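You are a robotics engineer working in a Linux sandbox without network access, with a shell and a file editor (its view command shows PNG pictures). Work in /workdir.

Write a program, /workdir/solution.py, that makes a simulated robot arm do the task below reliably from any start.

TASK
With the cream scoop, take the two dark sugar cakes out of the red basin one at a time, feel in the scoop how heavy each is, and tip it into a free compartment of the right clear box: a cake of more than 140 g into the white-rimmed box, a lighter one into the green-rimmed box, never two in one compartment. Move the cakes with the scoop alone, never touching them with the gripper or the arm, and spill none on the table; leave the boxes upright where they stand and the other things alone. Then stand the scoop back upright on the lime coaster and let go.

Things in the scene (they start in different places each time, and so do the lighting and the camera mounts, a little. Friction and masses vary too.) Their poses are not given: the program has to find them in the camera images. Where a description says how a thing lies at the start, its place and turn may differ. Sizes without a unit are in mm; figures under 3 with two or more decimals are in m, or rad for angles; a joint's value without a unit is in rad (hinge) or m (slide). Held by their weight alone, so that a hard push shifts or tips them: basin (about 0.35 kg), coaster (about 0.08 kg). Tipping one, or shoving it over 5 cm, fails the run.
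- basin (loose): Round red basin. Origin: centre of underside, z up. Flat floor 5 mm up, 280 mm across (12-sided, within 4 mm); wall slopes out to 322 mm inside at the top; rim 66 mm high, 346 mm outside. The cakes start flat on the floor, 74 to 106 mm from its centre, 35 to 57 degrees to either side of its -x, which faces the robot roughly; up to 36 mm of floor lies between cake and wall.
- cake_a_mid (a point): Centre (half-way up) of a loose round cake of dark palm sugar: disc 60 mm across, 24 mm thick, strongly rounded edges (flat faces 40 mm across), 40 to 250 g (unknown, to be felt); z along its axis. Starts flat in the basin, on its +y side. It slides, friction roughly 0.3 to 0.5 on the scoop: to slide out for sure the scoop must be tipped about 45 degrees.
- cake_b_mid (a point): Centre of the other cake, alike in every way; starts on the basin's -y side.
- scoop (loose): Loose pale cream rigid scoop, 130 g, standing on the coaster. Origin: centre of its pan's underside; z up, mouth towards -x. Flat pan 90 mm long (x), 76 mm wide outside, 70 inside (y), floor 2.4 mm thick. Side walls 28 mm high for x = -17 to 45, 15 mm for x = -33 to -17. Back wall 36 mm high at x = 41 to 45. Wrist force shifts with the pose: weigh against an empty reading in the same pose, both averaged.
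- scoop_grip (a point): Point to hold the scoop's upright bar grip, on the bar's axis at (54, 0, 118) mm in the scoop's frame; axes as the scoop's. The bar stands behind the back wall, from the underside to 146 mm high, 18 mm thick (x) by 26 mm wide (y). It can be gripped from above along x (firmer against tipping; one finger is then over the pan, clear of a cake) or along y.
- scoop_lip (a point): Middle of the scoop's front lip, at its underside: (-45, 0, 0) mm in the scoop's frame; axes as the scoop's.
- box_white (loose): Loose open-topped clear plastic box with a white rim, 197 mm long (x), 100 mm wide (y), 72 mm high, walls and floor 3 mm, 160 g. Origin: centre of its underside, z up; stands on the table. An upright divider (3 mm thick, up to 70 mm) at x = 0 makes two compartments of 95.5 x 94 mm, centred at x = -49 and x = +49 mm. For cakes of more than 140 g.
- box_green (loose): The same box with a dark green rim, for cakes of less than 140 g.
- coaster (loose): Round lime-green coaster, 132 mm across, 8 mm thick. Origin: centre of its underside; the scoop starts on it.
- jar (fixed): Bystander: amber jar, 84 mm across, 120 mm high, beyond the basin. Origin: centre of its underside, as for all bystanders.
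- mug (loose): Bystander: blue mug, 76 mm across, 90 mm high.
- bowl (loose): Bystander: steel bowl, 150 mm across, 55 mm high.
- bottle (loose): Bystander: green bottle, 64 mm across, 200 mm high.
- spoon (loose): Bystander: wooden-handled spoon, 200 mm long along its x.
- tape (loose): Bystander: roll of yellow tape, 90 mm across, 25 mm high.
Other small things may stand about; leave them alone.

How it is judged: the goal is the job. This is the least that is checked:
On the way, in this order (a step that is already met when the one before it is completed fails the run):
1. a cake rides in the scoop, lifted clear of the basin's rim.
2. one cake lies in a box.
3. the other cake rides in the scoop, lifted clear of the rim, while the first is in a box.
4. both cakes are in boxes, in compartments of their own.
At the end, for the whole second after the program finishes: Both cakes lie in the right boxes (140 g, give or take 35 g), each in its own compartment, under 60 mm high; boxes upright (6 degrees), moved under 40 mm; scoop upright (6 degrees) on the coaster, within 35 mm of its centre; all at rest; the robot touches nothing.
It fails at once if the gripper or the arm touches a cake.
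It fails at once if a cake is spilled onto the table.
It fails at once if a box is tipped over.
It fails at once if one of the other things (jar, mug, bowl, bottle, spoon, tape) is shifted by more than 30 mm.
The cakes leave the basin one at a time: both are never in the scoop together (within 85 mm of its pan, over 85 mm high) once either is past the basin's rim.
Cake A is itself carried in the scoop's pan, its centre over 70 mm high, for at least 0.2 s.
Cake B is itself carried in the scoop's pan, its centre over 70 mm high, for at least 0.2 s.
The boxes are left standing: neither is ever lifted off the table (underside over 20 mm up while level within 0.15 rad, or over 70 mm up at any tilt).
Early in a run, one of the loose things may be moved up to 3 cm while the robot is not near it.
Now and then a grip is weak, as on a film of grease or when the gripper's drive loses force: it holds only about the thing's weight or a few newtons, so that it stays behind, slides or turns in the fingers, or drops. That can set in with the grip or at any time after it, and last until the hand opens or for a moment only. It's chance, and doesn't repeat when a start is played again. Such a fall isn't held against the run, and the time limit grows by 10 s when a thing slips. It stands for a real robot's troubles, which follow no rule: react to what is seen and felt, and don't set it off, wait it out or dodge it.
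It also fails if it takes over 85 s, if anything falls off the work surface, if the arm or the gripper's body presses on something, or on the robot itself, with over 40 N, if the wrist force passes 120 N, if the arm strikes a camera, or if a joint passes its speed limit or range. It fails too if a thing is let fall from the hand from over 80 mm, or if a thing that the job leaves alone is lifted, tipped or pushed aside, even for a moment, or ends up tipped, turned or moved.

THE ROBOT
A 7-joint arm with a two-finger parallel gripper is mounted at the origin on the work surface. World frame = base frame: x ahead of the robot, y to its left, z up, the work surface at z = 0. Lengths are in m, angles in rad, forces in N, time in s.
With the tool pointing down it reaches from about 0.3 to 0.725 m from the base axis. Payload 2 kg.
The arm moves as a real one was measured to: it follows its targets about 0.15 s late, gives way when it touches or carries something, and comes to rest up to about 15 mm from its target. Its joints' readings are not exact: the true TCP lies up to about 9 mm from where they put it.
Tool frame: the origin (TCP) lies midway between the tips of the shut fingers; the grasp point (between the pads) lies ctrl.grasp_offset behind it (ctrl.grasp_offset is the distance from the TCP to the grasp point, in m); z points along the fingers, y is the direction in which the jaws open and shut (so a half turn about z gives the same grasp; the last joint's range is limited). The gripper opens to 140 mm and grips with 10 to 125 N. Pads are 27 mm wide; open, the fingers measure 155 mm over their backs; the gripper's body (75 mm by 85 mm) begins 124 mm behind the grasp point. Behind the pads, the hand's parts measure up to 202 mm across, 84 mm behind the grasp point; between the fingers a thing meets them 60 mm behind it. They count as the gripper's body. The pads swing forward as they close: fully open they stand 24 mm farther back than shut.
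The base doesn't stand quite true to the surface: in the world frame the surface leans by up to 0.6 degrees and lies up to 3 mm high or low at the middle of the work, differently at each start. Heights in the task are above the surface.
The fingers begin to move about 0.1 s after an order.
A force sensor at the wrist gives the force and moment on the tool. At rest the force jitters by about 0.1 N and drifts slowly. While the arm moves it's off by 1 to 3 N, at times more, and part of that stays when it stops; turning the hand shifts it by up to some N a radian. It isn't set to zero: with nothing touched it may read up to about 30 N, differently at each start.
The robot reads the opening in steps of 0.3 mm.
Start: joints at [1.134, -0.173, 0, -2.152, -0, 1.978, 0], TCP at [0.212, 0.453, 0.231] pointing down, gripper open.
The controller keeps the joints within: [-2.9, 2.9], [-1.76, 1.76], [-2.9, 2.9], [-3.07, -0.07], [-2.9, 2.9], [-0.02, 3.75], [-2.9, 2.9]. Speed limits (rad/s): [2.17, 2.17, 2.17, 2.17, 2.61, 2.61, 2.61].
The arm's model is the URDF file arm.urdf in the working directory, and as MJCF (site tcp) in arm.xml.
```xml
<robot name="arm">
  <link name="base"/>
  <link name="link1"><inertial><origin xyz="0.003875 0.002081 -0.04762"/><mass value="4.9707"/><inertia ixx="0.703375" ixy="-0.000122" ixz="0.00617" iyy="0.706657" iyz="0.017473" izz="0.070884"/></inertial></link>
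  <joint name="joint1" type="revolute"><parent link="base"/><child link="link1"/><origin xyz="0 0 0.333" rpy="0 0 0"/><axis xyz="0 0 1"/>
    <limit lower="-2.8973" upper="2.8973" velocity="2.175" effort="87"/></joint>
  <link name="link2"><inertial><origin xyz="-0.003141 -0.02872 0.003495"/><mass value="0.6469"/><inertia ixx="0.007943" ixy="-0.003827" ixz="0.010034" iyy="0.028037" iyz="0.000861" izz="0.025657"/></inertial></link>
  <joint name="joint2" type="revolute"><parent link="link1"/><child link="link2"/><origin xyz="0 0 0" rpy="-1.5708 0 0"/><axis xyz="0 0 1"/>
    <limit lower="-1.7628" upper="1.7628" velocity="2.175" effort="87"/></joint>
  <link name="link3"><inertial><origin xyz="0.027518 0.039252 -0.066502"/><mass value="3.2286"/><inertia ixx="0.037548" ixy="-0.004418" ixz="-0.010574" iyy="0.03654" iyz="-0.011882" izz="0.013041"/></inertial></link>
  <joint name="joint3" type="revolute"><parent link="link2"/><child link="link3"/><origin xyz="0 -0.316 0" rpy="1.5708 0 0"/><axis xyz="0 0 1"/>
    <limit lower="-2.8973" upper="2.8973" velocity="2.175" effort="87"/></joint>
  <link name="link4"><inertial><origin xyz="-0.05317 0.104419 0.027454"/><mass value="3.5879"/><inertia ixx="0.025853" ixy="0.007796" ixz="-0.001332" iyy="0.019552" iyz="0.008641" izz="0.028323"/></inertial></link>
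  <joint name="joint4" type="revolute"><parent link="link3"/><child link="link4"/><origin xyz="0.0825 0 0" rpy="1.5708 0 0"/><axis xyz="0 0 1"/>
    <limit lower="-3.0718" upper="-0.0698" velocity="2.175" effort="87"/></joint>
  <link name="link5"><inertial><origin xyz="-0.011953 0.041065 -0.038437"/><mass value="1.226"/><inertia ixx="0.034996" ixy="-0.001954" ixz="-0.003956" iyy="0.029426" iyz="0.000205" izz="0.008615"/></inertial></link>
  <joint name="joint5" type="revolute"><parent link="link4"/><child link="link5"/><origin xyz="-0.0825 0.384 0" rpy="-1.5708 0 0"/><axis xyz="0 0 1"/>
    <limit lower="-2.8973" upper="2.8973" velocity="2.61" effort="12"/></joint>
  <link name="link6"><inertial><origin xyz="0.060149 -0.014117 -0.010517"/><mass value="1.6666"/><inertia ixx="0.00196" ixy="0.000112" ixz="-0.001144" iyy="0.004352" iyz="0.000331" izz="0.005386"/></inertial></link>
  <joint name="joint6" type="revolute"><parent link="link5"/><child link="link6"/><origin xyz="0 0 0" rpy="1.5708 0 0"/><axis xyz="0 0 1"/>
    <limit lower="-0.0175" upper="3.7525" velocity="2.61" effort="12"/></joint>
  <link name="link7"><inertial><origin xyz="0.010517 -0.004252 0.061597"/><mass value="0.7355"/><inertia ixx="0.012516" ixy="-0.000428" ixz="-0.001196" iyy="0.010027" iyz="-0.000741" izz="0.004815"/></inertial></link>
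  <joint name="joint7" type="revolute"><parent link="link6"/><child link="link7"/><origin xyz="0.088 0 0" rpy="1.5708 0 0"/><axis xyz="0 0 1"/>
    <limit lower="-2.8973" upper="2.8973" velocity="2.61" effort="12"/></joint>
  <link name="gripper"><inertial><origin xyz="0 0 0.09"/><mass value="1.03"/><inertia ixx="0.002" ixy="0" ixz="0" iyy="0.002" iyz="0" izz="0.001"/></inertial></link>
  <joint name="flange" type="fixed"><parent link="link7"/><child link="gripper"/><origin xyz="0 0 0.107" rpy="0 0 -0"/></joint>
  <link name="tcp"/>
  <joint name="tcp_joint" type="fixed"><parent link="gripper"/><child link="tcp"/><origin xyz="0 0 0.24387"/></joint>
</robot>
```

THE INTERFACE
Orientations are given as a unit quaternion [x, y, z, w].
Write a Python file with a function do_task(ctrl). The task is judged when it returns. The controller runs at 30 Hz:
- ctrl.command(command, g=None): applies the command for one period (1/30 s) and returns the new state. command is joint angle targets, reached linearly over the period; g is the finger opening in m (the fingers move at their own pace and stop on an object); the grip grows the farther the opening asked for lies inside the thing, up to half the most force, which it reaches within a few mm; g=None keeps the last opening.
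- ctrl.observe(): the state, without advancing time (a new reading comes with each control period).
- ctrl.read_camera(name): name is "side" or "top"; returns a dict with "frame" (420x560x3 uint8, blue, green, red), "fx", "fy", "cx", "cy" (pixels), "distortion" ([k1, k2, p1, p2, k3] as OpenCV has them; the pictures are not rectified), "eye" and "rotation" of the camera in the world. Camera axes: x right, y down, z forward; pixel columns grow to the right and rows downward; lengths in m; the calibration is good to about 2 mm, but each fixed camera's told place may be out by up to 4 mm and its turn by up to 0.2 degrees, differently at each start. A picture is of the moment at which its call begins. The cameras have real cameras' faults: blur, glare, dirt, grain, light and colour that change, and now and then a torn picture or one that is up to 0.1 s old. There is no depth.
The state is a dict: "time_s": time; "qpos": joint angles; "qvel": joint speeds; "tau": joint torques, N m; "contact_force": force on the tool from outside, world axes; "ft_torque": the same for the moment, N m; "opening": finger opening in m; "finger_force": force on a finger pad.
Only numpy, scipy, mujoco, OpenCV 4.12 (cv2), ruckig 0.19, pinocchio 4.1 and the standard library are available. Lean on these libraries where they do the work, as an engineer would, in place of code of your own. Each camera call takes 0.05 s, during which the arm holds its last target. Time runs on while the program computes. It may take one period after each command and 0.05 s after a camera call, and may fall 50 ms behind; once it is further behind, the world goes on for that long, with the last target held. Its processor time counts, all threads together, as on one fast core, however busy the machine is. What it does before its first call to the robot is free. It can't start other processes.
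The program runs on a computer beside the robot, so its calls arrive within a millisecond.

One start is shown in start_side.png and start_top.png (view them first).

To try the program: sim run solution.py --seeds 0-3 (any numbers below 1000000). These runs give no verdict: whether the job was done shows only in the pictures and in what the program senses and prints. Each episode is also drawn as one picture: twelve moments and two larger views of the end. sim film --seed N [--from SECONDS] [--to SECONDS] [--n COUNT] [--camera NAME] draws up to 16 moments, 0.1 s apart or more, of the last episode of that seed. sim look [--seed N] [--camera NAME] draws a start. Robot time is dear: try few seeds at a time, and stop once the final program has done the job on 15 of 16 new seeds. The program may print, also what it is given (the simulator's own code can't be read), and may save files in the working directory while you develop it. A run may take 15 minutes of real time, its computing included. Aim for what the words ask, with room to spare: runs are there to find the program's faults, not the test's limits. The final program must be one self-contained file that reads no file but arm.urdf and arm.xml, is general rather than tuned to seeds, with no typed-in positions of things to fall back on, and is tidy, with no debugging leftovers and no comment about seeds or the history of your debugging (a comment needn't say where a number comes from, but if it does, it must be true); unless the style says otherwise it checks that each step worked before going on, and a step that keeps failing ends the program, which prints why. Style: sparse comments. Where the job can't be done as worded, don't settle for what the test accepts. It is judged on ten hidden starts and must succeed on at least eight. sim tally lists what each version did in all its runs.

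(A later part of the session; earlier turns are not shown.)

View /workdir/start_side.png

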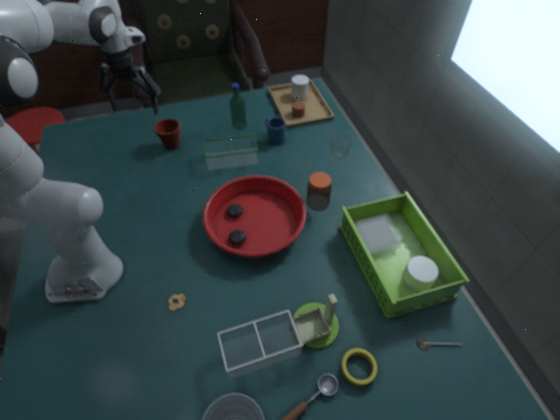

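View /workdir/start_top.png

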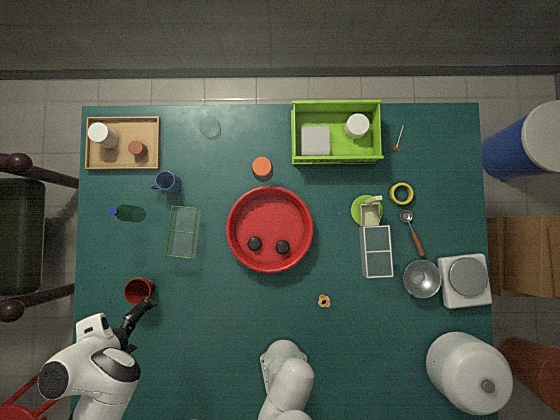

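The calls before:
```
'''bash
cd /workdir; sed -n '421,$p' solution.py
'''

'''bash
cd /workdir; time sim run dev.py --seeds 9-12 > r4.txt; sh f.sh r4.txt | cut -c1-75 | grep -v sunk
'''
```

```text

    def inverse(self, T, q, iterations=3):
        for _ in range(iterations):
            now = self.forward(q)
            J = self.jacobian()
            inverse = J.T @ np.linalg.inv(J @ J.T + 1e-4 * np.eye(6))
            posture = np.zeros(7)
            posture[2] = -0.3 * q[2]
            dq = inverse @ (np.r_[T[:3, 3] - now[:3, 3], turn_between(now, T)] - J @ posture) + posture
            q = np.clip(q + dq / max(1, np.abs(dq).max() / 0.3), self.low + 0.04, self.high - 0.04)
        return q

    def gravity(self, q):
        self.data.qpos[:], self.data.qvel[:] = q, 0
        mujoco.mj_forward(self.model, self.data)
        return self.data.qfrc_bias.copy()

    def lever(self, q, joint, point):
        """The torque that a joint needs to hold up one newton at point."""
        self.forward(q)
        return np.cross(self.data.xaxis[joint], point - self.data.xanchor[joint])[2]

    def servo_target(self, q, speed, acceleration, trim):
        """The target with which the arm's impedance servo gives this motion, offset by trim at the tool."""
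        model, data = self.model, self.data
        data.qpos[:], data.qvel[:] = q, 0
        mujoco.mj_forward(model, data)
        inertia, J = np.zeros(7), np.zeros((6, 7))
        mujoco.mj_mulM(model, data, inertia, acceleration)
        mujoco.mj_jacBody(model, data, J[:3], J[3:], model.body("gripper").id)
        stiffness = np.diag(JOINT_STIFFNESS) + J.T * FLANGE_STIFFNESS @ J
        damping = np.diag(JOINT_DAMPING) + J.T * FLANGE_DAMPING @ J
        torque = inertia + damping @ speed + JOINT_FRICTION * np.tanh(speed / 0.015)
        J = self.jacobian()
        target = q + np.linalg.solve(stiffness, torque) + J.T @ np.linalg.solve(J @ J.T + 1e-3 * np.eye(6), trim)
        return np.clip(target, self.low + 0.01, self.high - 0.01)

    def hides(self, q, eye, point, radius):
        """Whether the arm, the fingers aside, comes between an eye and a patch round point."""
        self.forward(q)
        joints = self.data.xpos[1:]
        joints = np.vstack([joints, (joints[-1] + self.data.site_xpos[0]) / 2])
        links = np.linspace(joints[:-1], joints[1:], 6).reshape(-1, 3) - eye
        ray = (point - eye) / np.linalg.norm(point - eye)
        depth = links @ ray
        gap = np.linalg.norm(links - depth[:, None] * ray, axis=1)
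        return bool((gap < 0.075 + radius * depth / np.linalg.norm(point - eye)).any())


class Arm:
    """Moves the scoop's lip, whether the scoop is held or only about to be."""

    def __init__(self, ctrl):
        self.ctrl, self.kin = ctrl, Kinematics()
        self.state = ctrl.observe()
        self.nominal_grip = np.eye(4)
        self.nominal_grip[:3, :3] = [[0, 1, 0], [1, 0, 0], [0, 0, -1]]
        self.nominal_grip[:3, 3] = (BAR_X, 0, GRIP_Z - ctrl.grasp_offset)
        self.grip = self.nominal_grip
        self.error = np.zeros(3)  # where the cameras see the tool, less where the joints put it
        self.doubt = np.eye(3) * 0.006 ** 2
        self.last_seen = np.r_[WORK_CENTRE, 0]
        self.sent = np.array(self.state["qpos"])
        self.joints = deque([self.sent] * 3, maxlen=3)
        self.target = self.kin.forward(self.sent)
        self.recent = deque([self.target] * 5, maxlen=5)
        self.trim = np.zeros(6)
        self.opening = None
        self.holding = False
        self.wary = False  # whether a weak grip interrupts the motion
        self.weak_periods = 0

    def tool(self):
        return self.kin.forward(self.state["qpos"])

    def scoop(self, tool=None):
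        return shifted((self.tool() if tool is None else tool) @ np.linalg.inv(self.grip), self.error)

    def tool_for(self, x):
        return shifted(lip_pose(x), -self.error) @ self.grip

    def lip_target(self):
        return lip_coordinates(self.scoop(self.target))

    def forget_grip(self):
        self.grip = self.nominal_grip
        self.doubt[2, :] = self.doubt[:, 2] = 0
        self.doubt[2, 2] = 0.008 ** 2

    def correct(self, off):
        """Kalman update that shares a seen offset between the arm's error and the bar's place on the pads."""
        here = self.scoop()
        self.doubt[:2, :2] += np.eye(2) * (0.002 ** 2 + (0.015 * np.linalg.norm(here[:3, 3] - self.last_seen)) ** 2)
        H = np.c_[np.eye(2), here[:2, 1]]
        gain = self.doubt @ H.T @ np.linalg.inv(H @ self.doubt @ H.T + 0.001 ** 2 * np.eye(2))
        change = gain @ off[:2]
        self.doubt -= gain @ H @ self.doubt
        self.error = self.error + (*change[:2], off[2])
        self.grip = shifted(self.grip, (0, -change[2], 0))
        self.last_seen = here[:3, 3]

    def step(self, target=None, trim=1.0):
        """One period. The trim integrates away the error that the feed-forward leaves."""
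        if target is None:
            self.joints.append(self.joints[-1])
        else:
            self.target = target
            self.joints.append(self.kin.inverse(target, self.joints[-1]))
        due, now = self.recent[1], self.tool()
        self.recent.append(self.target)
        error = np.r_[due[:3, 3] - now[:3, 3], turn_between(now, due)]
        error -= np.clip(error, -DEADBAND, DEADBAND)
        travel = np.linalg.norm(self.target[:3, 3] - due[:3, 3]) + 0.2 * np.linalg.norm(turn_between(due, self.target))
        self.trim = np.clip(self.trim + trim * 0.1 / (1 + (travel / 0.015) ** 2) * error, -TRIM_LIMIT, TRIM_LIMIT)
        before, q, after = self.joints
        change = self.kin.servo_target(q, (after - before) / (2 * DT), (after - 2 * q + before) / DT ** 2,
                                       self.trim) - self.sent
        self.sent = self.sent + change / max(1, np.abs(change).max() / (2.0 * DT))
        self.state = self.ctrl.command(self.sent, self.opening)
        self.weak_periods = self.weak_periods + 1 if self.state["finger_force"] < FIRM_GRIP else 0
        if self.holding and self.state["opening"] < 0.010:
            self.holding = self.wary = False
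            self.brake()
            raise Slip("the scoop has left the fingers")
        if self.wary and self.weak_periods >= 3:
            self.wary = False
            self.brake()
            raise Slip("the grip has lost its force")

    def brake(self):
        q, speed = self.joints[-1], self.joints[-1] - self.joints[-2]
        for share in np.linspace(1, 0, 8):
            q = q + share * speed
            self.step(self.kin.forward(q), trim=0)

    def wait(self, seconds, trim=1.0):
        """Holds the target and returns the mean force."""
        forces = []
        for _ in range(round(seconds / DT)):
            self.step(trim=trim)
            forces.append(self.state["contact_force"])
        return np.mean(forces, 0)

    def move(self, *legs, overlap=0.35):
        """Runs through (lip coordinates, seconds) legs, each starting before the last has ended."""
        start = last = self.lip_target()
        parts, end, before = [], 0.0, 0.0
        for x, seconds in legs:
            begin = end - overlap * min(seconds, before)
            parts.append((x - last, begin, seconds))
            last, end, before = x, begin + seconds, seconds
        path = lambda t: self.tool_for(start + sum(d * smooth((t - t0) / span) for d, t0, span in parts))
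        times = np.linspace(0, end, 25)
        joints = list(itertools.accumulate(times[1:], lambda q, t: self.kin.inverse(path(t), q), initial=self.joints[-1]))
        haste = (np.abs(np.diff(joints, axis=0)) / times[1] / MAX_JOINT_SPEED).max(1)
        slowing = gaussian_filter1d(maximum_filter1d(np.maximum(haste, 1), 5), 1.5)
        clock = PchipInterpolator(np.r_[0, np.cumsum(slowing * times[1])], times)
        for t in np.arange(DT, clock.x[-1] + DT, DT):
            self.step(path(clock(min(t, clock.x[-1]))))
        self.wait(0.1)

    def time_to(self, x, origin=None):
        d = x - (self.lip_target() if origin is None else origin)
        return max(0.6, 2.7 * np.sqrt(np.linalg.norm(d[:3])), 1.4 * abs(d[3]))

    def touch_down(self, depth, speed=0.025):
        """Lowers the scoop until it bears on something; returns the upward force read before, or None."""
        free = self.wait(0.2)[2]
        start, bearing = self.target, 0
        for t in np.arange(DT, depth / speed + 0.15, DT):
            self.step(shifted(start, (0, 0, -speed * (np.hypot(t, 0.15) - 0.15))), trim=ALL_BUT_Z)
            bearing = bearing + 1 if self.state["contact_force"][2] - free > 2.0 else 0
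            if bearing == 2:
                self.wait(0.15, trim=0)
                return free
        return None

    def set_fingers(self, opening):
        self.opening = opening
        for k in range(45):
            before = self.state["opening"]
            self.step(trim=0)
            if k > 8 and abs(self.state["opening"] - before) < 0.0002:
                return

    def can_follow(self, path):
        q = self.kin.inverse(self.tool_for(path[0]), self.joints[-1], 15)
        for x in path:
            T = self.tool_for(x)
            q = self.kin.inverse(T, q, 10)
            cramped = (np.minimum(q - self.kin.low, self.kin.high - q) < JOINT_MARGIN).any()
            wrist_singular = q[5] > 2.8
            if cramped or wrist_singular or np.linalg.norm(self.kin.forward(q)[:3, 3] - T[:3, 3]) > 0.003:
                return False
        return True


# ---------------------------------------------------------------- the job

class Job:
    def __init__(self, ctrl):
        self.ctrl, self.arm = ctrl, Arm(ctrl)
        self.shift = {"top": np.zeros(3), "side": np.zeros(3)}
        self.filled = []  # the compartments that hold a cake
        self.tare = self.mass = None  # of the cake in hand
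        self.aimed = None  # the box over which a cake was last tipped, until it is seen there
        self.tips = 0

    def say(self, text):
        print(f"{self.arm.state['time_s']:5.1f} s: {text}")

    def view(self, name):
        return View([self.ctrl.read_camera(name) for _ in range(3)], self.shift[name])

    def clear(self, views, xy, radius):
        return [v for v in views if not self.arm.kin.hides(self.arm.state["qpos"], v.eye, np.r_[xy, 0.04], radius)]

    # ---- looking

    def survey(self):
        for _ in range(TRIES):
            views = top, side = self.view("top"), self.view("side")
            score, from_top = find_basin(top)
            side_score, from_side = find_basin(side, from_top)
            if min(score, side_score) < 0.4 or np.linalg.norm(from_side - from_top) > 0.02:
                missing = "basin"
                continue
            # Both cameras' told places are a little out: make them agree on the basin.
            self.basin = (from_top + from_side) / 2
            for name, view, seen in (("top", top, from_top), ("side", side, from_side)):
                self.shift[name][:2] += self.basin - seen
                view.eye[:2] += self.basin - seen
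            cakes = find_cakes(top, self.basin)
            white = find_box(views, white_lines)
            green = find_box(views, green_lines, allowed=farther(white[1], 0.1))
            self.boxes = {"white": white[1:], "green": green[1:]}
            coaster_score, self.coaster = find_coaster(views)
            scoop_score, self.scoop = find_scoop(views, self.coaster, COASTER_H, 0.035)
            found = {"cakes": len(cakes) == 2, "white box": white[0] > 0.2, "green box": green[0] > 0.2,
                     "coaster": coaster_score > 0.25, "scoop": scoop_score > 0.35}
            missing = ", ".join(name for name, ok in found.items() if not ok)
            if not missing:
                self.home_yaw = yaw_of(self.scoop)
                return
        raise Failure(f"cannot find the {missing}")

    def update_basin(self, views):
        clear = self.clear(views, self.basin, 0.05) or views[-1:]
        seen = [xy for score, xy in (find_basin(v, self.basin) for v in clear) if score > 0.4]
        if seen:
            self.basin = np.mean(seen, 0)

    def update_boxes(self, views):
        for colour, lines in (("white", white_lines), ("green", green_lines)):
            clear = self.clear(views, self.boxes[colour][0], 0.04)
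            score, xy, yaw = find_box(clear or views, lines, self.boxes[colour])
            if score > (0.2 if clear else 0.35):
                self.boxes[colour] = xy, yaw

    def update_coaster(self, views):
        score, xy = find_coaster(self.clear(views, self.coaster, 0.04) or views, self.coaster)
        if score > 0.3:
            self.coaster = xy

    def cell(self, colour, end):
        xy, yaw = self.boxes[colour]
        return xy + end * CELL_X * heading(yaw)

    def free_ends(self, colour):
        return sorted((end for end in (-1, 1) if (colour, end) not in self.filled),
                      key=lambda end: np.linalg.norm(self.cell(colour, end)))

    def confirm_delivery(self):
        """Looks for the cake in the box it was taken to, and notes its compartment."""
        colour = self.aimed
        for _ in range(TRIES):
            views = self.view("top"), self.view("side")
            seen = [(cake_in_cell(v, self.cell(colour, end)), end) for end in self.free_ends(colour)
                    for v in self.clear(views, self.cell(colour, end), 0.03) or views[-1:]]
            score, end = max(seen)
            if score > 0.17:
                self.filled.append((colour, end))
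                self.tare = self.mass = self.aimed = None
                return True
        return False

    def check_grip(self, side, doubt=0.007, adopt=True):
        """Finds the held scoop in the side picture and corrects the arm by it; returns its pose."""
        arm = self.arm
        expected = arm.scoop()
        for _ in range(2):
            score, T = fit_scoop([side], expected, [doubt, doubt, 0, 0.025, 0.01, 0.02], top=0.08, pivot=(0, 0, 0.01))
            off = (apply(T, LIP) - apply(expected, LIP)) * (1, 1, 0)
            roll = turn_between(expected, T) @ expected[:3, 0]
            if score > 0.3 and np.linalg.norm(off) < (0.018 if adopt else 0.012) and abs(roll) < 0.07:
                if adopt:
                    arm.correct(off)
                return T
            side = self.view("side")
        raise Slip("the scoop is not where the hand should hold it")

    # ---- the scoop

    def go_to(self, x):
        """Moves to x, at carrying height unless the way lies within the basin."""
        arm = self.arm
        here = arm.lip_target()
        within = max(np.linalg.norm(p[:2] - self.basin) for p in (here, x)) < BASIN_FLOOR_R + 0.01
        height = WEIGH_Z if within else CARRY_Z
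        up, over = np.r_[here[:2], max(here[2], height), here[3:]], np.r_[x[:2], height, x[3:]]
        legs = [(up, arm.time_to(up))] * bool(up[2] - here[2] > 0.01) + [(over, arm.time_to(over, up))]
        legs += [(x, 0.9)] * bool(height - x[2] > 0.01)
        arm.move(*legs, overlap=0.45)
        arm.wait(0.1)

    def withdraw(self):
        """Lifts the open hand clear of the bar."""
        x = self.arm.lip_target()
        if x[2] < 0.1:
            self.arm.move((np.r_[x[:2], 0.115, x[3:]], 0.8))

    def hover(self):
        """Brings the open hand over the bar, following the scoop if it has been moved."""
        arm = self.arm
        self.withdraw()
        for _ in range(TRIES):
            above = lip_coordinates(self.scoop) + [0, 0, 0.1, 0, 0]
            if not arm.can_follow([above]):
                raise Failure("the scoop stands where the hand cannot grip it")
            arm.move((above, arm.time_to(above)))
            score, T = find_scoop([self.view("side")], self.scoop[:2, 3], self.scoop[2, 3], 0.035, yaw_of(self.scoop))
            off = np.linalg.norm(apply(T, (BAR_X, 0, 0)) - apply(self.scoop, (BAR_X, 0, 0)))
            if score < 0.42 or off < 0.008:
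                return
            self.scoop = T

    def pick_up(self):
        arm = self.arm
        arm.forget_grip()
        arm.opening = OPEN
        way = lip_coordinates(self.scoop) - arm.lip_target()
        if np.linalg.norm(way[:2]) > 0.02 or abs(way[3]) > 0.15:
            self.hover()
        grasp = lip_coordinates(self.scoop)
        arm.move((grasp, arm.time_to(grasp)))
        arm.wait(0.2)
        arm.set_fingers(0.0)
        if not 0.013 < arm.state["opening"] < 0.022:
            raise Slip("the fingers missed the bar")
        arm.holding = arm.wary = True
        views = self.view("top"), self.view("side")
        self.check_grip(views[1])
        self.update_basin(views)

    def set_down(self, surface):
        """Stands the scoop on what is below it and opens the hand."""
        arm = self.arm
        arm.touch_down(arm.lip_target()[2] - surface + 0.012, speed=0.04)
        arm.holding = arm.wary = False
        self.scoop = arm.scoop()
        arm.set_fingers(OPEN)

    def coaster_spot(self, z):
        return np.r_[self.coaster + (LIP[0] - 0.005) * heading(self.home_yaw), z, self.home_yaw, 0]

    def empty_over_coaster(self):
        self.go_to(self.coaster_spot(CARRY_Z))
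        side = self.view("side")
        return cake_in_pan(side, self.check_grip(side)) is None

    def put_back(self):
        self.arm.move((self.coaster_spot(COASTER_H + 0.014), 1.0))
        self.set_down(COASTER_H)
        self.withdraw()
        self.search_scoop()

    def scoop_is_home(self):
        return np.linalg.norm(self.scoop[:2, 3] - self.coaster) < 0.025

    def recover(self):
        """Gets the scoop standing free again, and finds it."""
        arm = self.arm
        arm.wary = False
        if arm.holding:
            try:
                self.park()
            except Slip as reason:
                self.say(reason)
        if arm.opening != OPEN:
            self.scoop = arm.scoop()
            arm.set_fingers(OPEN)
            self.withdraw()
        self.search_scoop()

    def park(self):
        """Sets the scoop down in the basin or on the coaster, whichever is nearer."""
        arm = self.arm
        here = arm.lip_target()
        to_basin, to_coaster = (np.linalg.norm(arm.scoop()[:2, 3] - xy) for xy in (self.basin, self.coaster))
        in_basin = to_basin < max(to_coaster, BASIN_FLOOR_R)
        if here[2] < BASIN_RIM_Z or to_basin < 0.07 or to_coaster < 0.025:
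            low = np.r_[here[:2], np.clip(here[2], 0.01, 0.055), here[3], 0]
            arm.move((low, arm.time_to(low)))
        else:
            # The scoop may hang lower than it did, so it crosses the rims higher.
            spot = np.r_[self.basin, 0.055, 0, 0] if in_basin else self.coaster_spot(0.055)
            up, over = np.r_[here[:2], CARRY_Z + 0.02, here[3], 0], np.r_[spot[:2], CARRY_Z + 0.02, spot[3:]]
            arm.move((up, 0.6), (over, arm.time_to(over)), (spot, 1.1), overlap=0.45)
        self.set_down(BASIN_FLOOR_Z if in_basin else COASTER_H)

    def surface(self, xy):
        if np.linalg.norm(xy - self.coaster) < COASTER_R:
            return COASTER_H
        return BASIN_FLOOR_Z if np.linalg.norm(xy - self.basin) < BASIN_FLOOR_R else 0.0

    def search_scoop(self):
        """Finds the scoop where it was let go; failing that, moves the arm aside and looks farther round."""
        near = self.scoop[:2, 3]
        score, T = find_scoop([self.view("side")], near, self.surface(near), 0.028, yaw_of(self.scoop))
        if score < 0.44 or self.surface(T[:2, 3]) != self.surface(near):
            self.withdraw()
            aside = np.r_[WORK_CENTRE[0] - 0.08, near[1] + (0.35 if near[1] < 0.12 else -0.4), 0.18, 0, 0]
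            self.arm.move((aside, self.arm.time_to(aside)))
            views = self.view("top"), self.view("side")
            self.update_basin(views)
            self.update_coaster(views)
            views = self.clear(views, near, 0.05) or views
            _, T = find_scoop(views, near, self.surface(near), 0.14)
            score, T = find_scoop(views, T[:2, 3], self.surface(T[:2, 3]), 0.014, yaw_of(T))
            if score < 0.5:
                raise Failure("cannot find the scoop standing upright")
        self.scoop = T

    # ---- the cakes

    def read_load(self):
        """Downward wrist force and elbow torque over one slow bob, so that friction cancels between up and down."""
        arm, states = self.arm, []
        start = arm.target
        for u in np.linspace(0, 1.12, 44):
            arm.step(shifted(start, (0, 0, 0.012 * np.sin(np.pi * min(u, 1)) ** 2)), trim=0)
            states.append(arm.state)
        states.sort(key=lambda s: s["qvel"][ELBOW])
        torques = [s["tau"][ELBOW] - arm.kin.gravity(s["qpos"])[ELBOW] for s in states[:10] + states[-10:]]
        return np.array([-np.mean([s["contact_force"][2] for s in states]), np.mean(torques)])

    def weigh(self, depth):
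        force, torque = self.read_load() - self.tare
        lever = self.arm.kin.lever(self.arm.state["qpos"], ELBOW, apply(self.arm.scoop(), LIP + (depth, 0, 0.014)))
        # The elbow's torque scatters less than the wrist's force.
        return (0.3 * force + 0.7 * torque / lever) / 9.81

    def sweep_line(self, cake):
        """Lip coordinates in front of a cake and at the wall behind it."""
        out = cake - self.basin
        radial = np.arctan2(-out[1], -out[0])
        for turn in np.arange(0, 0.6, 0.04):
            yaw = radial - np.sign(radial) * turn
            ahead = -heading(yaw)
            beside = abs(out[0] * ahead[1] - out[1] * ahead[0])
            reach = np.sqrt((BASIN_FLOOR_R - 0.004) ** 2 - beside ** 2) - out @ ahead
            start = np.r_[cake - (CAKE_R + 0.014) * ahead, BASIN_FLOOR_Z, yaw, SWEEP_PITCH]
            end = np.r_[cake + reach * ahead, start[2:]]
            fits = np.linalg.norm(start[:2] - 0.108 * ahead - self.basin) < BASIN_FLOOR_R
            if fits and self.arm.can_follow([start, end + [0, 0, 0, np.sign(yaw) * WAG, 0]]):
                return start, end
        raise Failure("the cake lies where the scoop cannot sweep")

    def plough(self, goal, seconds, force, wags=0):
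        """Slides the lip along the floor to goal, holding the wrist's upward force, and wags it in yaw."""
        arm = self.arm
        start = arm.lip_target()
        way = np.r_[goal[:2] - start[:2], 0, 0, 0]
        for u in np.linspace(0, 1, round(seconds / DT) + 1)[1:]:
            x = start + way * (u - 0.6 * np.sin(2 * np.pi * u) / (2 * np.pi))
            x[3] += WAG * np.sin(2 * np.pi * wags * u) * smooth(min(u, 1 - u) * seconds / 0.25)
            arm.trim[2] += 0.0001 * np.clip(arm.state["contact_force"][2] - force, -8, 8)
            arm.step(arm.tool_for(x), trim=0.3 * ALL_BUT_Z)
            if apply(arm.scoop(), LIP)[2] < BASIN_FLOOR_Z - 0.012:
                raise Slip("the bar slides up in the fingers")

    def sweep(self, start, end):
        """Works the lip under the cake, with the basin's wall as a stop.

        The basin slides more easily than a heavy cake rides up. Pressing the lip down weights the basin, and
        wagging the lip makes the drags of its two corners cancel.
        """
        arm = self.arm
        arm.move((start + [0, 0, 0.011, 0, 0], arm.time_to(start)))
        free = arm.touch_down(0.03)
        sunk = BASIN_FLOOR_Z - apply(arm.scoop(), LIP)[2]
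        if free is None or abs(sunk) > 0.013:
            raise Slip("the scoop touches down at the wrong height")
        arm.error[2] += sunk
        self.check_grip(self.view("side"), doubt=0.003)
        trim, basin = arm.trim[2], self.basin
        back = np.r_[heading(end[3]), 0, 0, 0]
        to_wall = (start - end) @ back - 0.056
        try:
            self.plough(start - max(to_wall, 0.004) * back, 0.6 + 10 * max(to_wall, 0), free + PRESS)
            self.plough(end + 0.03 * back, 1.6, free + PRESS, wags=2.5)
            self.update_basin([self.view("side")])
            if np.linalg.norm(self.basin - basin) < 0.015:
                self.plough(end, 1.3, free + PRESS, wags=2)
        finally:
            arm.trim[2] = trim
        arm.wait(0.2, trim=0)
        raised = arm.lip_target() + 0.005 * back
        raised[2], raised[4] = WEIGH_Z, CARRY_PITCH
        arm.move((raised, 0.8), (self.scale, arm.time_to(self.scale, raised)))
        arm.wait(0.15)

    def look_in_basin(self, adopt):
        """From the weighing pose: how deep a cake lies in the pan, if one does, and where the others are."""
        side = self.view("side")
        scoop = self.check_grip(side, adopt=adopt)
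        self.update_basin([side])
        pan_and_hand = [(-0.025, 0, 0.015), (0.015, 0, 0.015)] + [(BAR_X, 0, z) for z in np.arange(0, 0.21, 0.03)]
        cakes = find_cakes(side, self.basin, apply(scoop, pan_and_hand))
        return cake_in_pan(side, scoop), sorted(cakes, key=lambda c: np.linalg.norm(c - side.eye[:2]))

    def load_cake(self):
        """Goes to the basin and takes a cake into the pan, if one is left, and weighs it."""
        if self.tare is None or self.mass is not None:
            self.scale = np.r_[self.basin + (0.008, 0), WEIGH_Z, 0, CARRY_PITCH]
        self.go_to(self.scale)
        depth, cakes = self.look_in_basin(adopt=True)
        if depth is None:
            lost = self.mass is not None and not (self.aimed and self.confirm_delivery())
            if lost and len(cakes) < 2 - len(self.filled):
                raise Failure("a cake is neither in the scoop, nor in the basin, nor in its box")
            self.mass = self.aimed = None
            if len(self.filled) == 2:
                return
            self.tare = self.read_load()
        for attempt in range(TRIES + 1):
            if depth is not None and depth > 0.007:
                break
            if attempt == TRIES:
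                raise Failure("cannot get the cake into the scoop")
            if depth is not None:
                self.say("the cake hangs over the lip")
                self.sweep(*self.sweep_line(self.basin + 0.11 * self.outward))
            elif cakes:
                self.outward = (cakes[0] - self.basin) / np.linalg.norm(cakes[0] - self.basin)
                self.sweep(*self.sweep_line(cakes[0]))
            depth, cakes = self.look_in_basin(adopt=False)
        if self.mass is None:
            self.mass = self.weigh(depth)

    def plan_tipping(self, colour):
        """A free compartment and a path that tips into it, as square to the box as the arm allows."""
        for turn, end in itertools.product((0, -0.2, 0.2, -1.57, -1.35, -0.4, 0.4, -1.1, -0.7, 0.7),
                                           self.free_ends(colour)):
            yaw = self.boxes[colour][1] + turn
            lip = self.cell(colour, end) + 0.042 * heading(yaw)
            path = [np.r_[lip, BOX_H + clearance, yaw, pitch]
                    for clearance, pitch in ((0.043, 0), (0.024, -0.2), (0.010, -0.5), (0.010, TIP_PITCH))]
            if self.arm.can_follow(path):
                return end, path
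        raise Failure(f"cannot tip into the {colour} box")

    def deliver(self):
        arm = self.arm
        colour = "white" if self.mass > HEAVY else "green"
        self.say(f"the cake weighs {self.mass * 1000:.0f} g and goes into the {colour} box")
        views = self.view("top"), self.view("side")
        self.update_boxes(views)
        self.update_coaster(views)
        end, (level, low, sliding, steep) = self.plan_tipping(colour)
        # With its mouth towards the robot, the hand does not hide the scoop from the side camera.
        yaw = self.boxes[colour][1]
        above = np.r_[self.cell(colour, end) + 0.02 * heading(yaw), CARRY_Z, yaw, 0.04]
        self.go_to(above)
        self.check_grip(self.view("side"))
        self.aimed, self.tips = colour, self.tips + 1
        arm.wary = False  # once begun, tipping is the quickest way to be rid of the cake
        arm.move((level, arm.time_to(level)), (low, 0.8), (sliding, 1.7), (steep, 0.9), overlap=0.5)
        arm.wait(0.2)
        arm.move((np.r_[low[:2], CARRY_Z, low[3], -0.15], 1.3))
        arm.wary = True

    def work(self):
        """Carries on from wherever the job stands until the scoop is put back."""
        self.pick_up()
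        while len(self.filled) + bool(self.aimed) < 2 or not self.empty_over_coaster():
            if len(self.filled) == 2 or self.tips > TRIES:
                raise Failure("the scoop does not come empty")
            self.load_cake()
            if self.mass is not None:
                self.deliver()
        self.put_back()
        if self.aimed and not self.confirm_delivery():
            raise Failure("cannot see the last cake in its box")

    def run(self):
        self.survey()
        for _ in range(TRIES + 2):
            try:
                self.work()
            except Slip as reason:
                self.say(reason)
                self.recover()
            if self.filled and self.scoop_is_home() and (len(self.filled) == 2 or self.aimed and self.confirm_delivery()):
                self.withdraw()
                return
        raise Failure("the scoop keeps slipping")


def do_task(ctrl):
    job = Job(ctrl)
    try:
        job.run()
        job.say("done")
    except Failure as reason:
        job.say(f"stopped: {reason}")
```

```text
seed 9: ran (62.38 s, 0.89 s of it while the program computed)
  peaks (forces smoothed over 0.04 s; joint_speed as a share of its limit):
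  printed:
       grip 5.6 0.56 [ 7.6  2.1 -0. ] [ 0.001 -0.002  0.011] track [-0.6  1
       grip 8.7 0.72 [-11.   -0.2   0. ] [ 0.01   0.001 -0.   ] track [-2.5
       pan 0.23 [0.054 0.014]
       grip 12.9 0.67 [ 3.7 -0.8  0. ] [0.004 0.    0.003] track [-1.  -0.5
       grip 19.5 0.6 [-2.3 -0.1 -0. ] [ 0.014 -0.     0.005] track [-1.1 -1
       pan 0.75 [0.022 0.002]
       basin moved [ 0.    -0.006]
       weigh 59 58 0.3612256226410481
     21.1 s: the cake weighs 58 g and goes into the green box
       grip 24.1 0.47 [-5.  -0.6 -0. ] [-0.    -0.003  0.006] track [ 0.9 -
       grip 31.9 0.73 [3.5 1.5 0. ] [0.011 0.    0.002] track [-3.3  0.8  1
       pan 0.2 [0.054 0.014]
       cells [[0.39, -1.0], [0.2, -1.0], [-0.01, 1.0]]
       grip 36.5 0.61 [-2.8  1.6 -0. ] [ 0.015 -0.004  0.006] track [-1.6  
       grip 42.8 0.59 [ 2.4 -1.3 -0. ] [ 0.008 -0.     0.009] track [-1.3  
       pan 0.71 [ 0.02  -0.002]
       basin moved [-0.001 -0.006]
       weigh 220 208 0.3557051272157288
     44.4 s: the cake weighs 212 g and goes into the white box
       grip 47.5 0.47 [11.4 -1.9 -0. ] [ 0.014 -0.001  0.001] track [-0.4  
       grip 57.1 0.65 [-1.4  1.  -0. ] [ 0.002 -0.     0.008] track [ 1.1  
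       pan 0.12 [0.056 0.004]
       set down [ 0.51  -0.347  0.012  0.534 -0.004]
       search 0.5675330073079095 [ 0.511 -0.346  0.008  0.559 -0.   ] [-0.0
       cells [[0.42, -1.0], [0.1, 1.0]]
     60.5 s: done
    LOG 86304
seed 10: ran (61.46 s, 0.91 s of it while the program computed)
  peaks (forces smoothed over 0.04 s; joint_speed as a share of its limit):
  printed:
       grip 5.7 0.63 [ 0.6 -1.9  0. ] [0.01  0.001 0.007] track [-0.8  0.9 
       grip 8.6 0.69 [-4.   0.1  0. ] [ 0.012  0.003 -0.002] track [-1.8 -1
       pan 0.2 [0.054 0.014]
       grip 12.3 0.63 [4.7 0.9 0. ] [0.001 0.001 0.009] track [-1.5 -0.5  5
       grip 18.6 0.6 [-1.7 -0.4  0. ] [0.012 0.001 0.011] track [-1.7 -1.2 
       pan 0.76 [0.022 0.002]
       basin moved [-0.003 -0.003]
       weigh 64 90 0.3508462759129658
     20.3 s: the cake weighs 82 g and goes into the green box
       grip 22.8 0.44 [ 4.9 -1.8 -0. ] [0.021 0.    0.017] track [-0.6  3.2
       grip 32.0 0.68 [-6.2  2.9  0. ] [ 0.011  0.002 -0.001] track [-2.2  
       pan 0.18 [0.056 0.014]
       cells [[0.61, -1.0], [0.12, -1.0], [0.02, 1.0], [0.02, 1.0]]
       grip 36.6 0.55 [-8.4  2.7 -0. ] [ 0.014 -0.001  0.016] track [-1.3  
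       grip 43.2 0.59 [ 2.2 -1.5  0. ] [0.015 0.    0.002] track [-1.3  1.7
       pan 0.77 [0.02  0.004]
       basin moved [-0.005 -0.002]
       weigh 91 128 0.34461998607430083
     44.8 s: the cake weighs 117 g and goes into the green box
       grip 47.3 0.55 [ 8.2 -2.2 -0. ] [ 0.024 -0.001  0.013] track [0.5 0.
       grip 56.0 0.68 [-1.1  1.2  0. ] [0.012 0.    0.002] track [0.2 0.4 0
       pan 0.23 [-0.006  0.01 ]
       set down [ 0.568 -0.289  0.009  0.044  0.001]
       search 0.6130510999648949 [ 0.568 -0.288  0.008  0.043 -0.   ] [-0.0
       cells [[0.33, 1.0]]
     59.5 s: done
    LOG 66432
seed 11: ran (63.42 s, 1.12 s of it while the program computed)
  peaks (forces smoothed over 0.04 s; joint_speed as a share of its limit):
  printed:
       grip 5.5 0.65 [-4.2  2.8 -0. ] [ 0.008 -0.002  0.022] track [-0.5  0
      6.2 s: the grip has lost its force
       set down [ 0.519 -0.246  0.001 -0.498 -0.001]
       search 0.6719990848121677 [ 0.518 -0.245  0.008 -0.459 -0.   ] [-0.0
       grip 9.7 0.63 [0.3 0.9 0. ] [0.013 0.001 0.011] track [ 3.4 -2.  -0.
       grip 12.6 0.71 [ 0.7 -2.   0. ] [ 0.014  0.002 -0.002] track [-3.5  
       pan 0.09 [0.056 0.008]
       grip 17.0 0.74 [ 6.7 -0.1 -0. ] [ 0.008 -0.001  0.002] track [-1.8 -
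       grip 23.5 0.64 [-4.3 -0.6  0. ] [0.019 0.002 0.001] track [-1.  -0.9
       pan 0.76 [0.022 0.004]
       basin moved [-0.001 -0.003]
       weigh 70 64 0.3584204568565311
     25.1 s: the cake weighs 66 g and goes into the green box
       grip 27.6 0.46 [-6.4 -1.5  0. ] [-0.001  0.002 -0.001] track [-0.4 -
       grip 35.4 0.73 [2.3 0.2 0. ] [0.013 0.001 0.002] track [-2.6  0.5  0
       pan 0.09 [0.056 0.01 ]
       cells [[0.21, -1.0], [0.3, -1.0], [0.01, 1.0], [0.06, 1.0]]
       grip 39.9 0.62 [-6.7  3.4 -0. ] [ 0.025 -0.003 -0.011] track [-1.5  
       grip 46.2 0.66 [ 4.4 -2.6  0. ] [ 0.005  0.001 -0.001] track [-1.3  
       pan 0.74 [ 0.02  -0.002]
       basin moved [-0.001 -0.002]
       weigh 44 65 0.34865906816532416
     47.9 s: the cake weighs 58 g and goes into the green box
       grip 50.4 0.51 [ 2.7 -4.3 -0. ] [-0.001 -0.002  0.013] track [ 0.  -
       grip 58.0 0.7 [ 5.9  2.1 -0. ] [ 0.012 -0.     0.015] track [0.6 0.7
       pan 0.2 [-0.006 -0.006]
       set down [ 0.536 -0.242  0.011 -0.501 -0.002]
       search 0.6873648613012884 [ 0.535 -0.239  0.008 -0.488 -0.   ] [-0.0
       cells [[0.29, 1.0]]
     61.5 s: done
    LOG 88640
seed 12: ran (60.54 s, 1.02 s of it while the program computed)
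  peaks (forces smoothed over 0.04 s; joint_speed as a share of its limit):
  printed:
       grip 5.7 0.66 [ 2.7 -2.9  0. ] [0.031 0.    0.007] track [-1.2  1.1 
       grip 8.9 0.68 [-5.4  3.1  0. ] [0.011 0.002 0.001] track [-1.8 -1.7 
       pan 0.05 [0.012 0.014]
       grip 13.0 0.7 [ 4.3 -0.6 -0. ] [ 0.006 -0.001 -0.002] track [-1.5 -0
       grip 19.4 0.61 [-3.   0.1  0. ] [-0.003  0.    -0.003] track [-1.3 -
       pan 0.78 [0.02  0.004]
       basin moved [-0.005 -0.005]
       weigh 193 218 0.34887007275298365
     21.0 s: the cake weighs 210 g and goes into the white box
       grip 23.6 0.5 [-7.2 -0.6  0. ] [0.008 0.002 0.003] track [-0.3 -1.5 
       grip 31.0 0.69 [ 4.9 -0.5  0. ] [0.017 0.002 0.001] track [-2.3  0.7
       pan 0.1 [0.012 0.014]
       cells [[0.56, -1.0], [0.17, -1.0], [0.13, 1.0], [0.06, 1.0]]
       grip 35.5 0.69 [-5.5  1.   0. ] [0.012 0.003 0.004] track [-1.2  0.8
       grip 41.8 0.62 [ 2.  -0.3  0. ] [-0.002  0.     0.002] track [-2.   
       pan 0.76 [0.022 0.004]
       basin moved [-0.008 -0.003]
       weigh 75 91 0.3457310533704192
     43.4 s: the cake weighs 86 g and goes into the green box
       grip 46.2 0.53 [ 9.5 -0.6 -0. ] [-0.016 -0.001  0.012] track [0.7 1.
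       grip 55.2 0.66 [-0.8  1.5 -0. ] [-0.006 -0.001  0.003] track [ 0.3  
       pan -0.01 [-0.006  0.014]
       set down [ 0.543 -0.316  0.013  0.092 -0.   ]
       search 0.6450321941682305 [ 0.545 -0.316  0.008  0.116 -0.   ] [-0.0
       cells [[0.39, -1.0], [0.01, 1.0]]
     58.7 s: done
    LOG 50016
4 run

real	1m54.727s
user	0m0.035s
sys	0m0.005s
```

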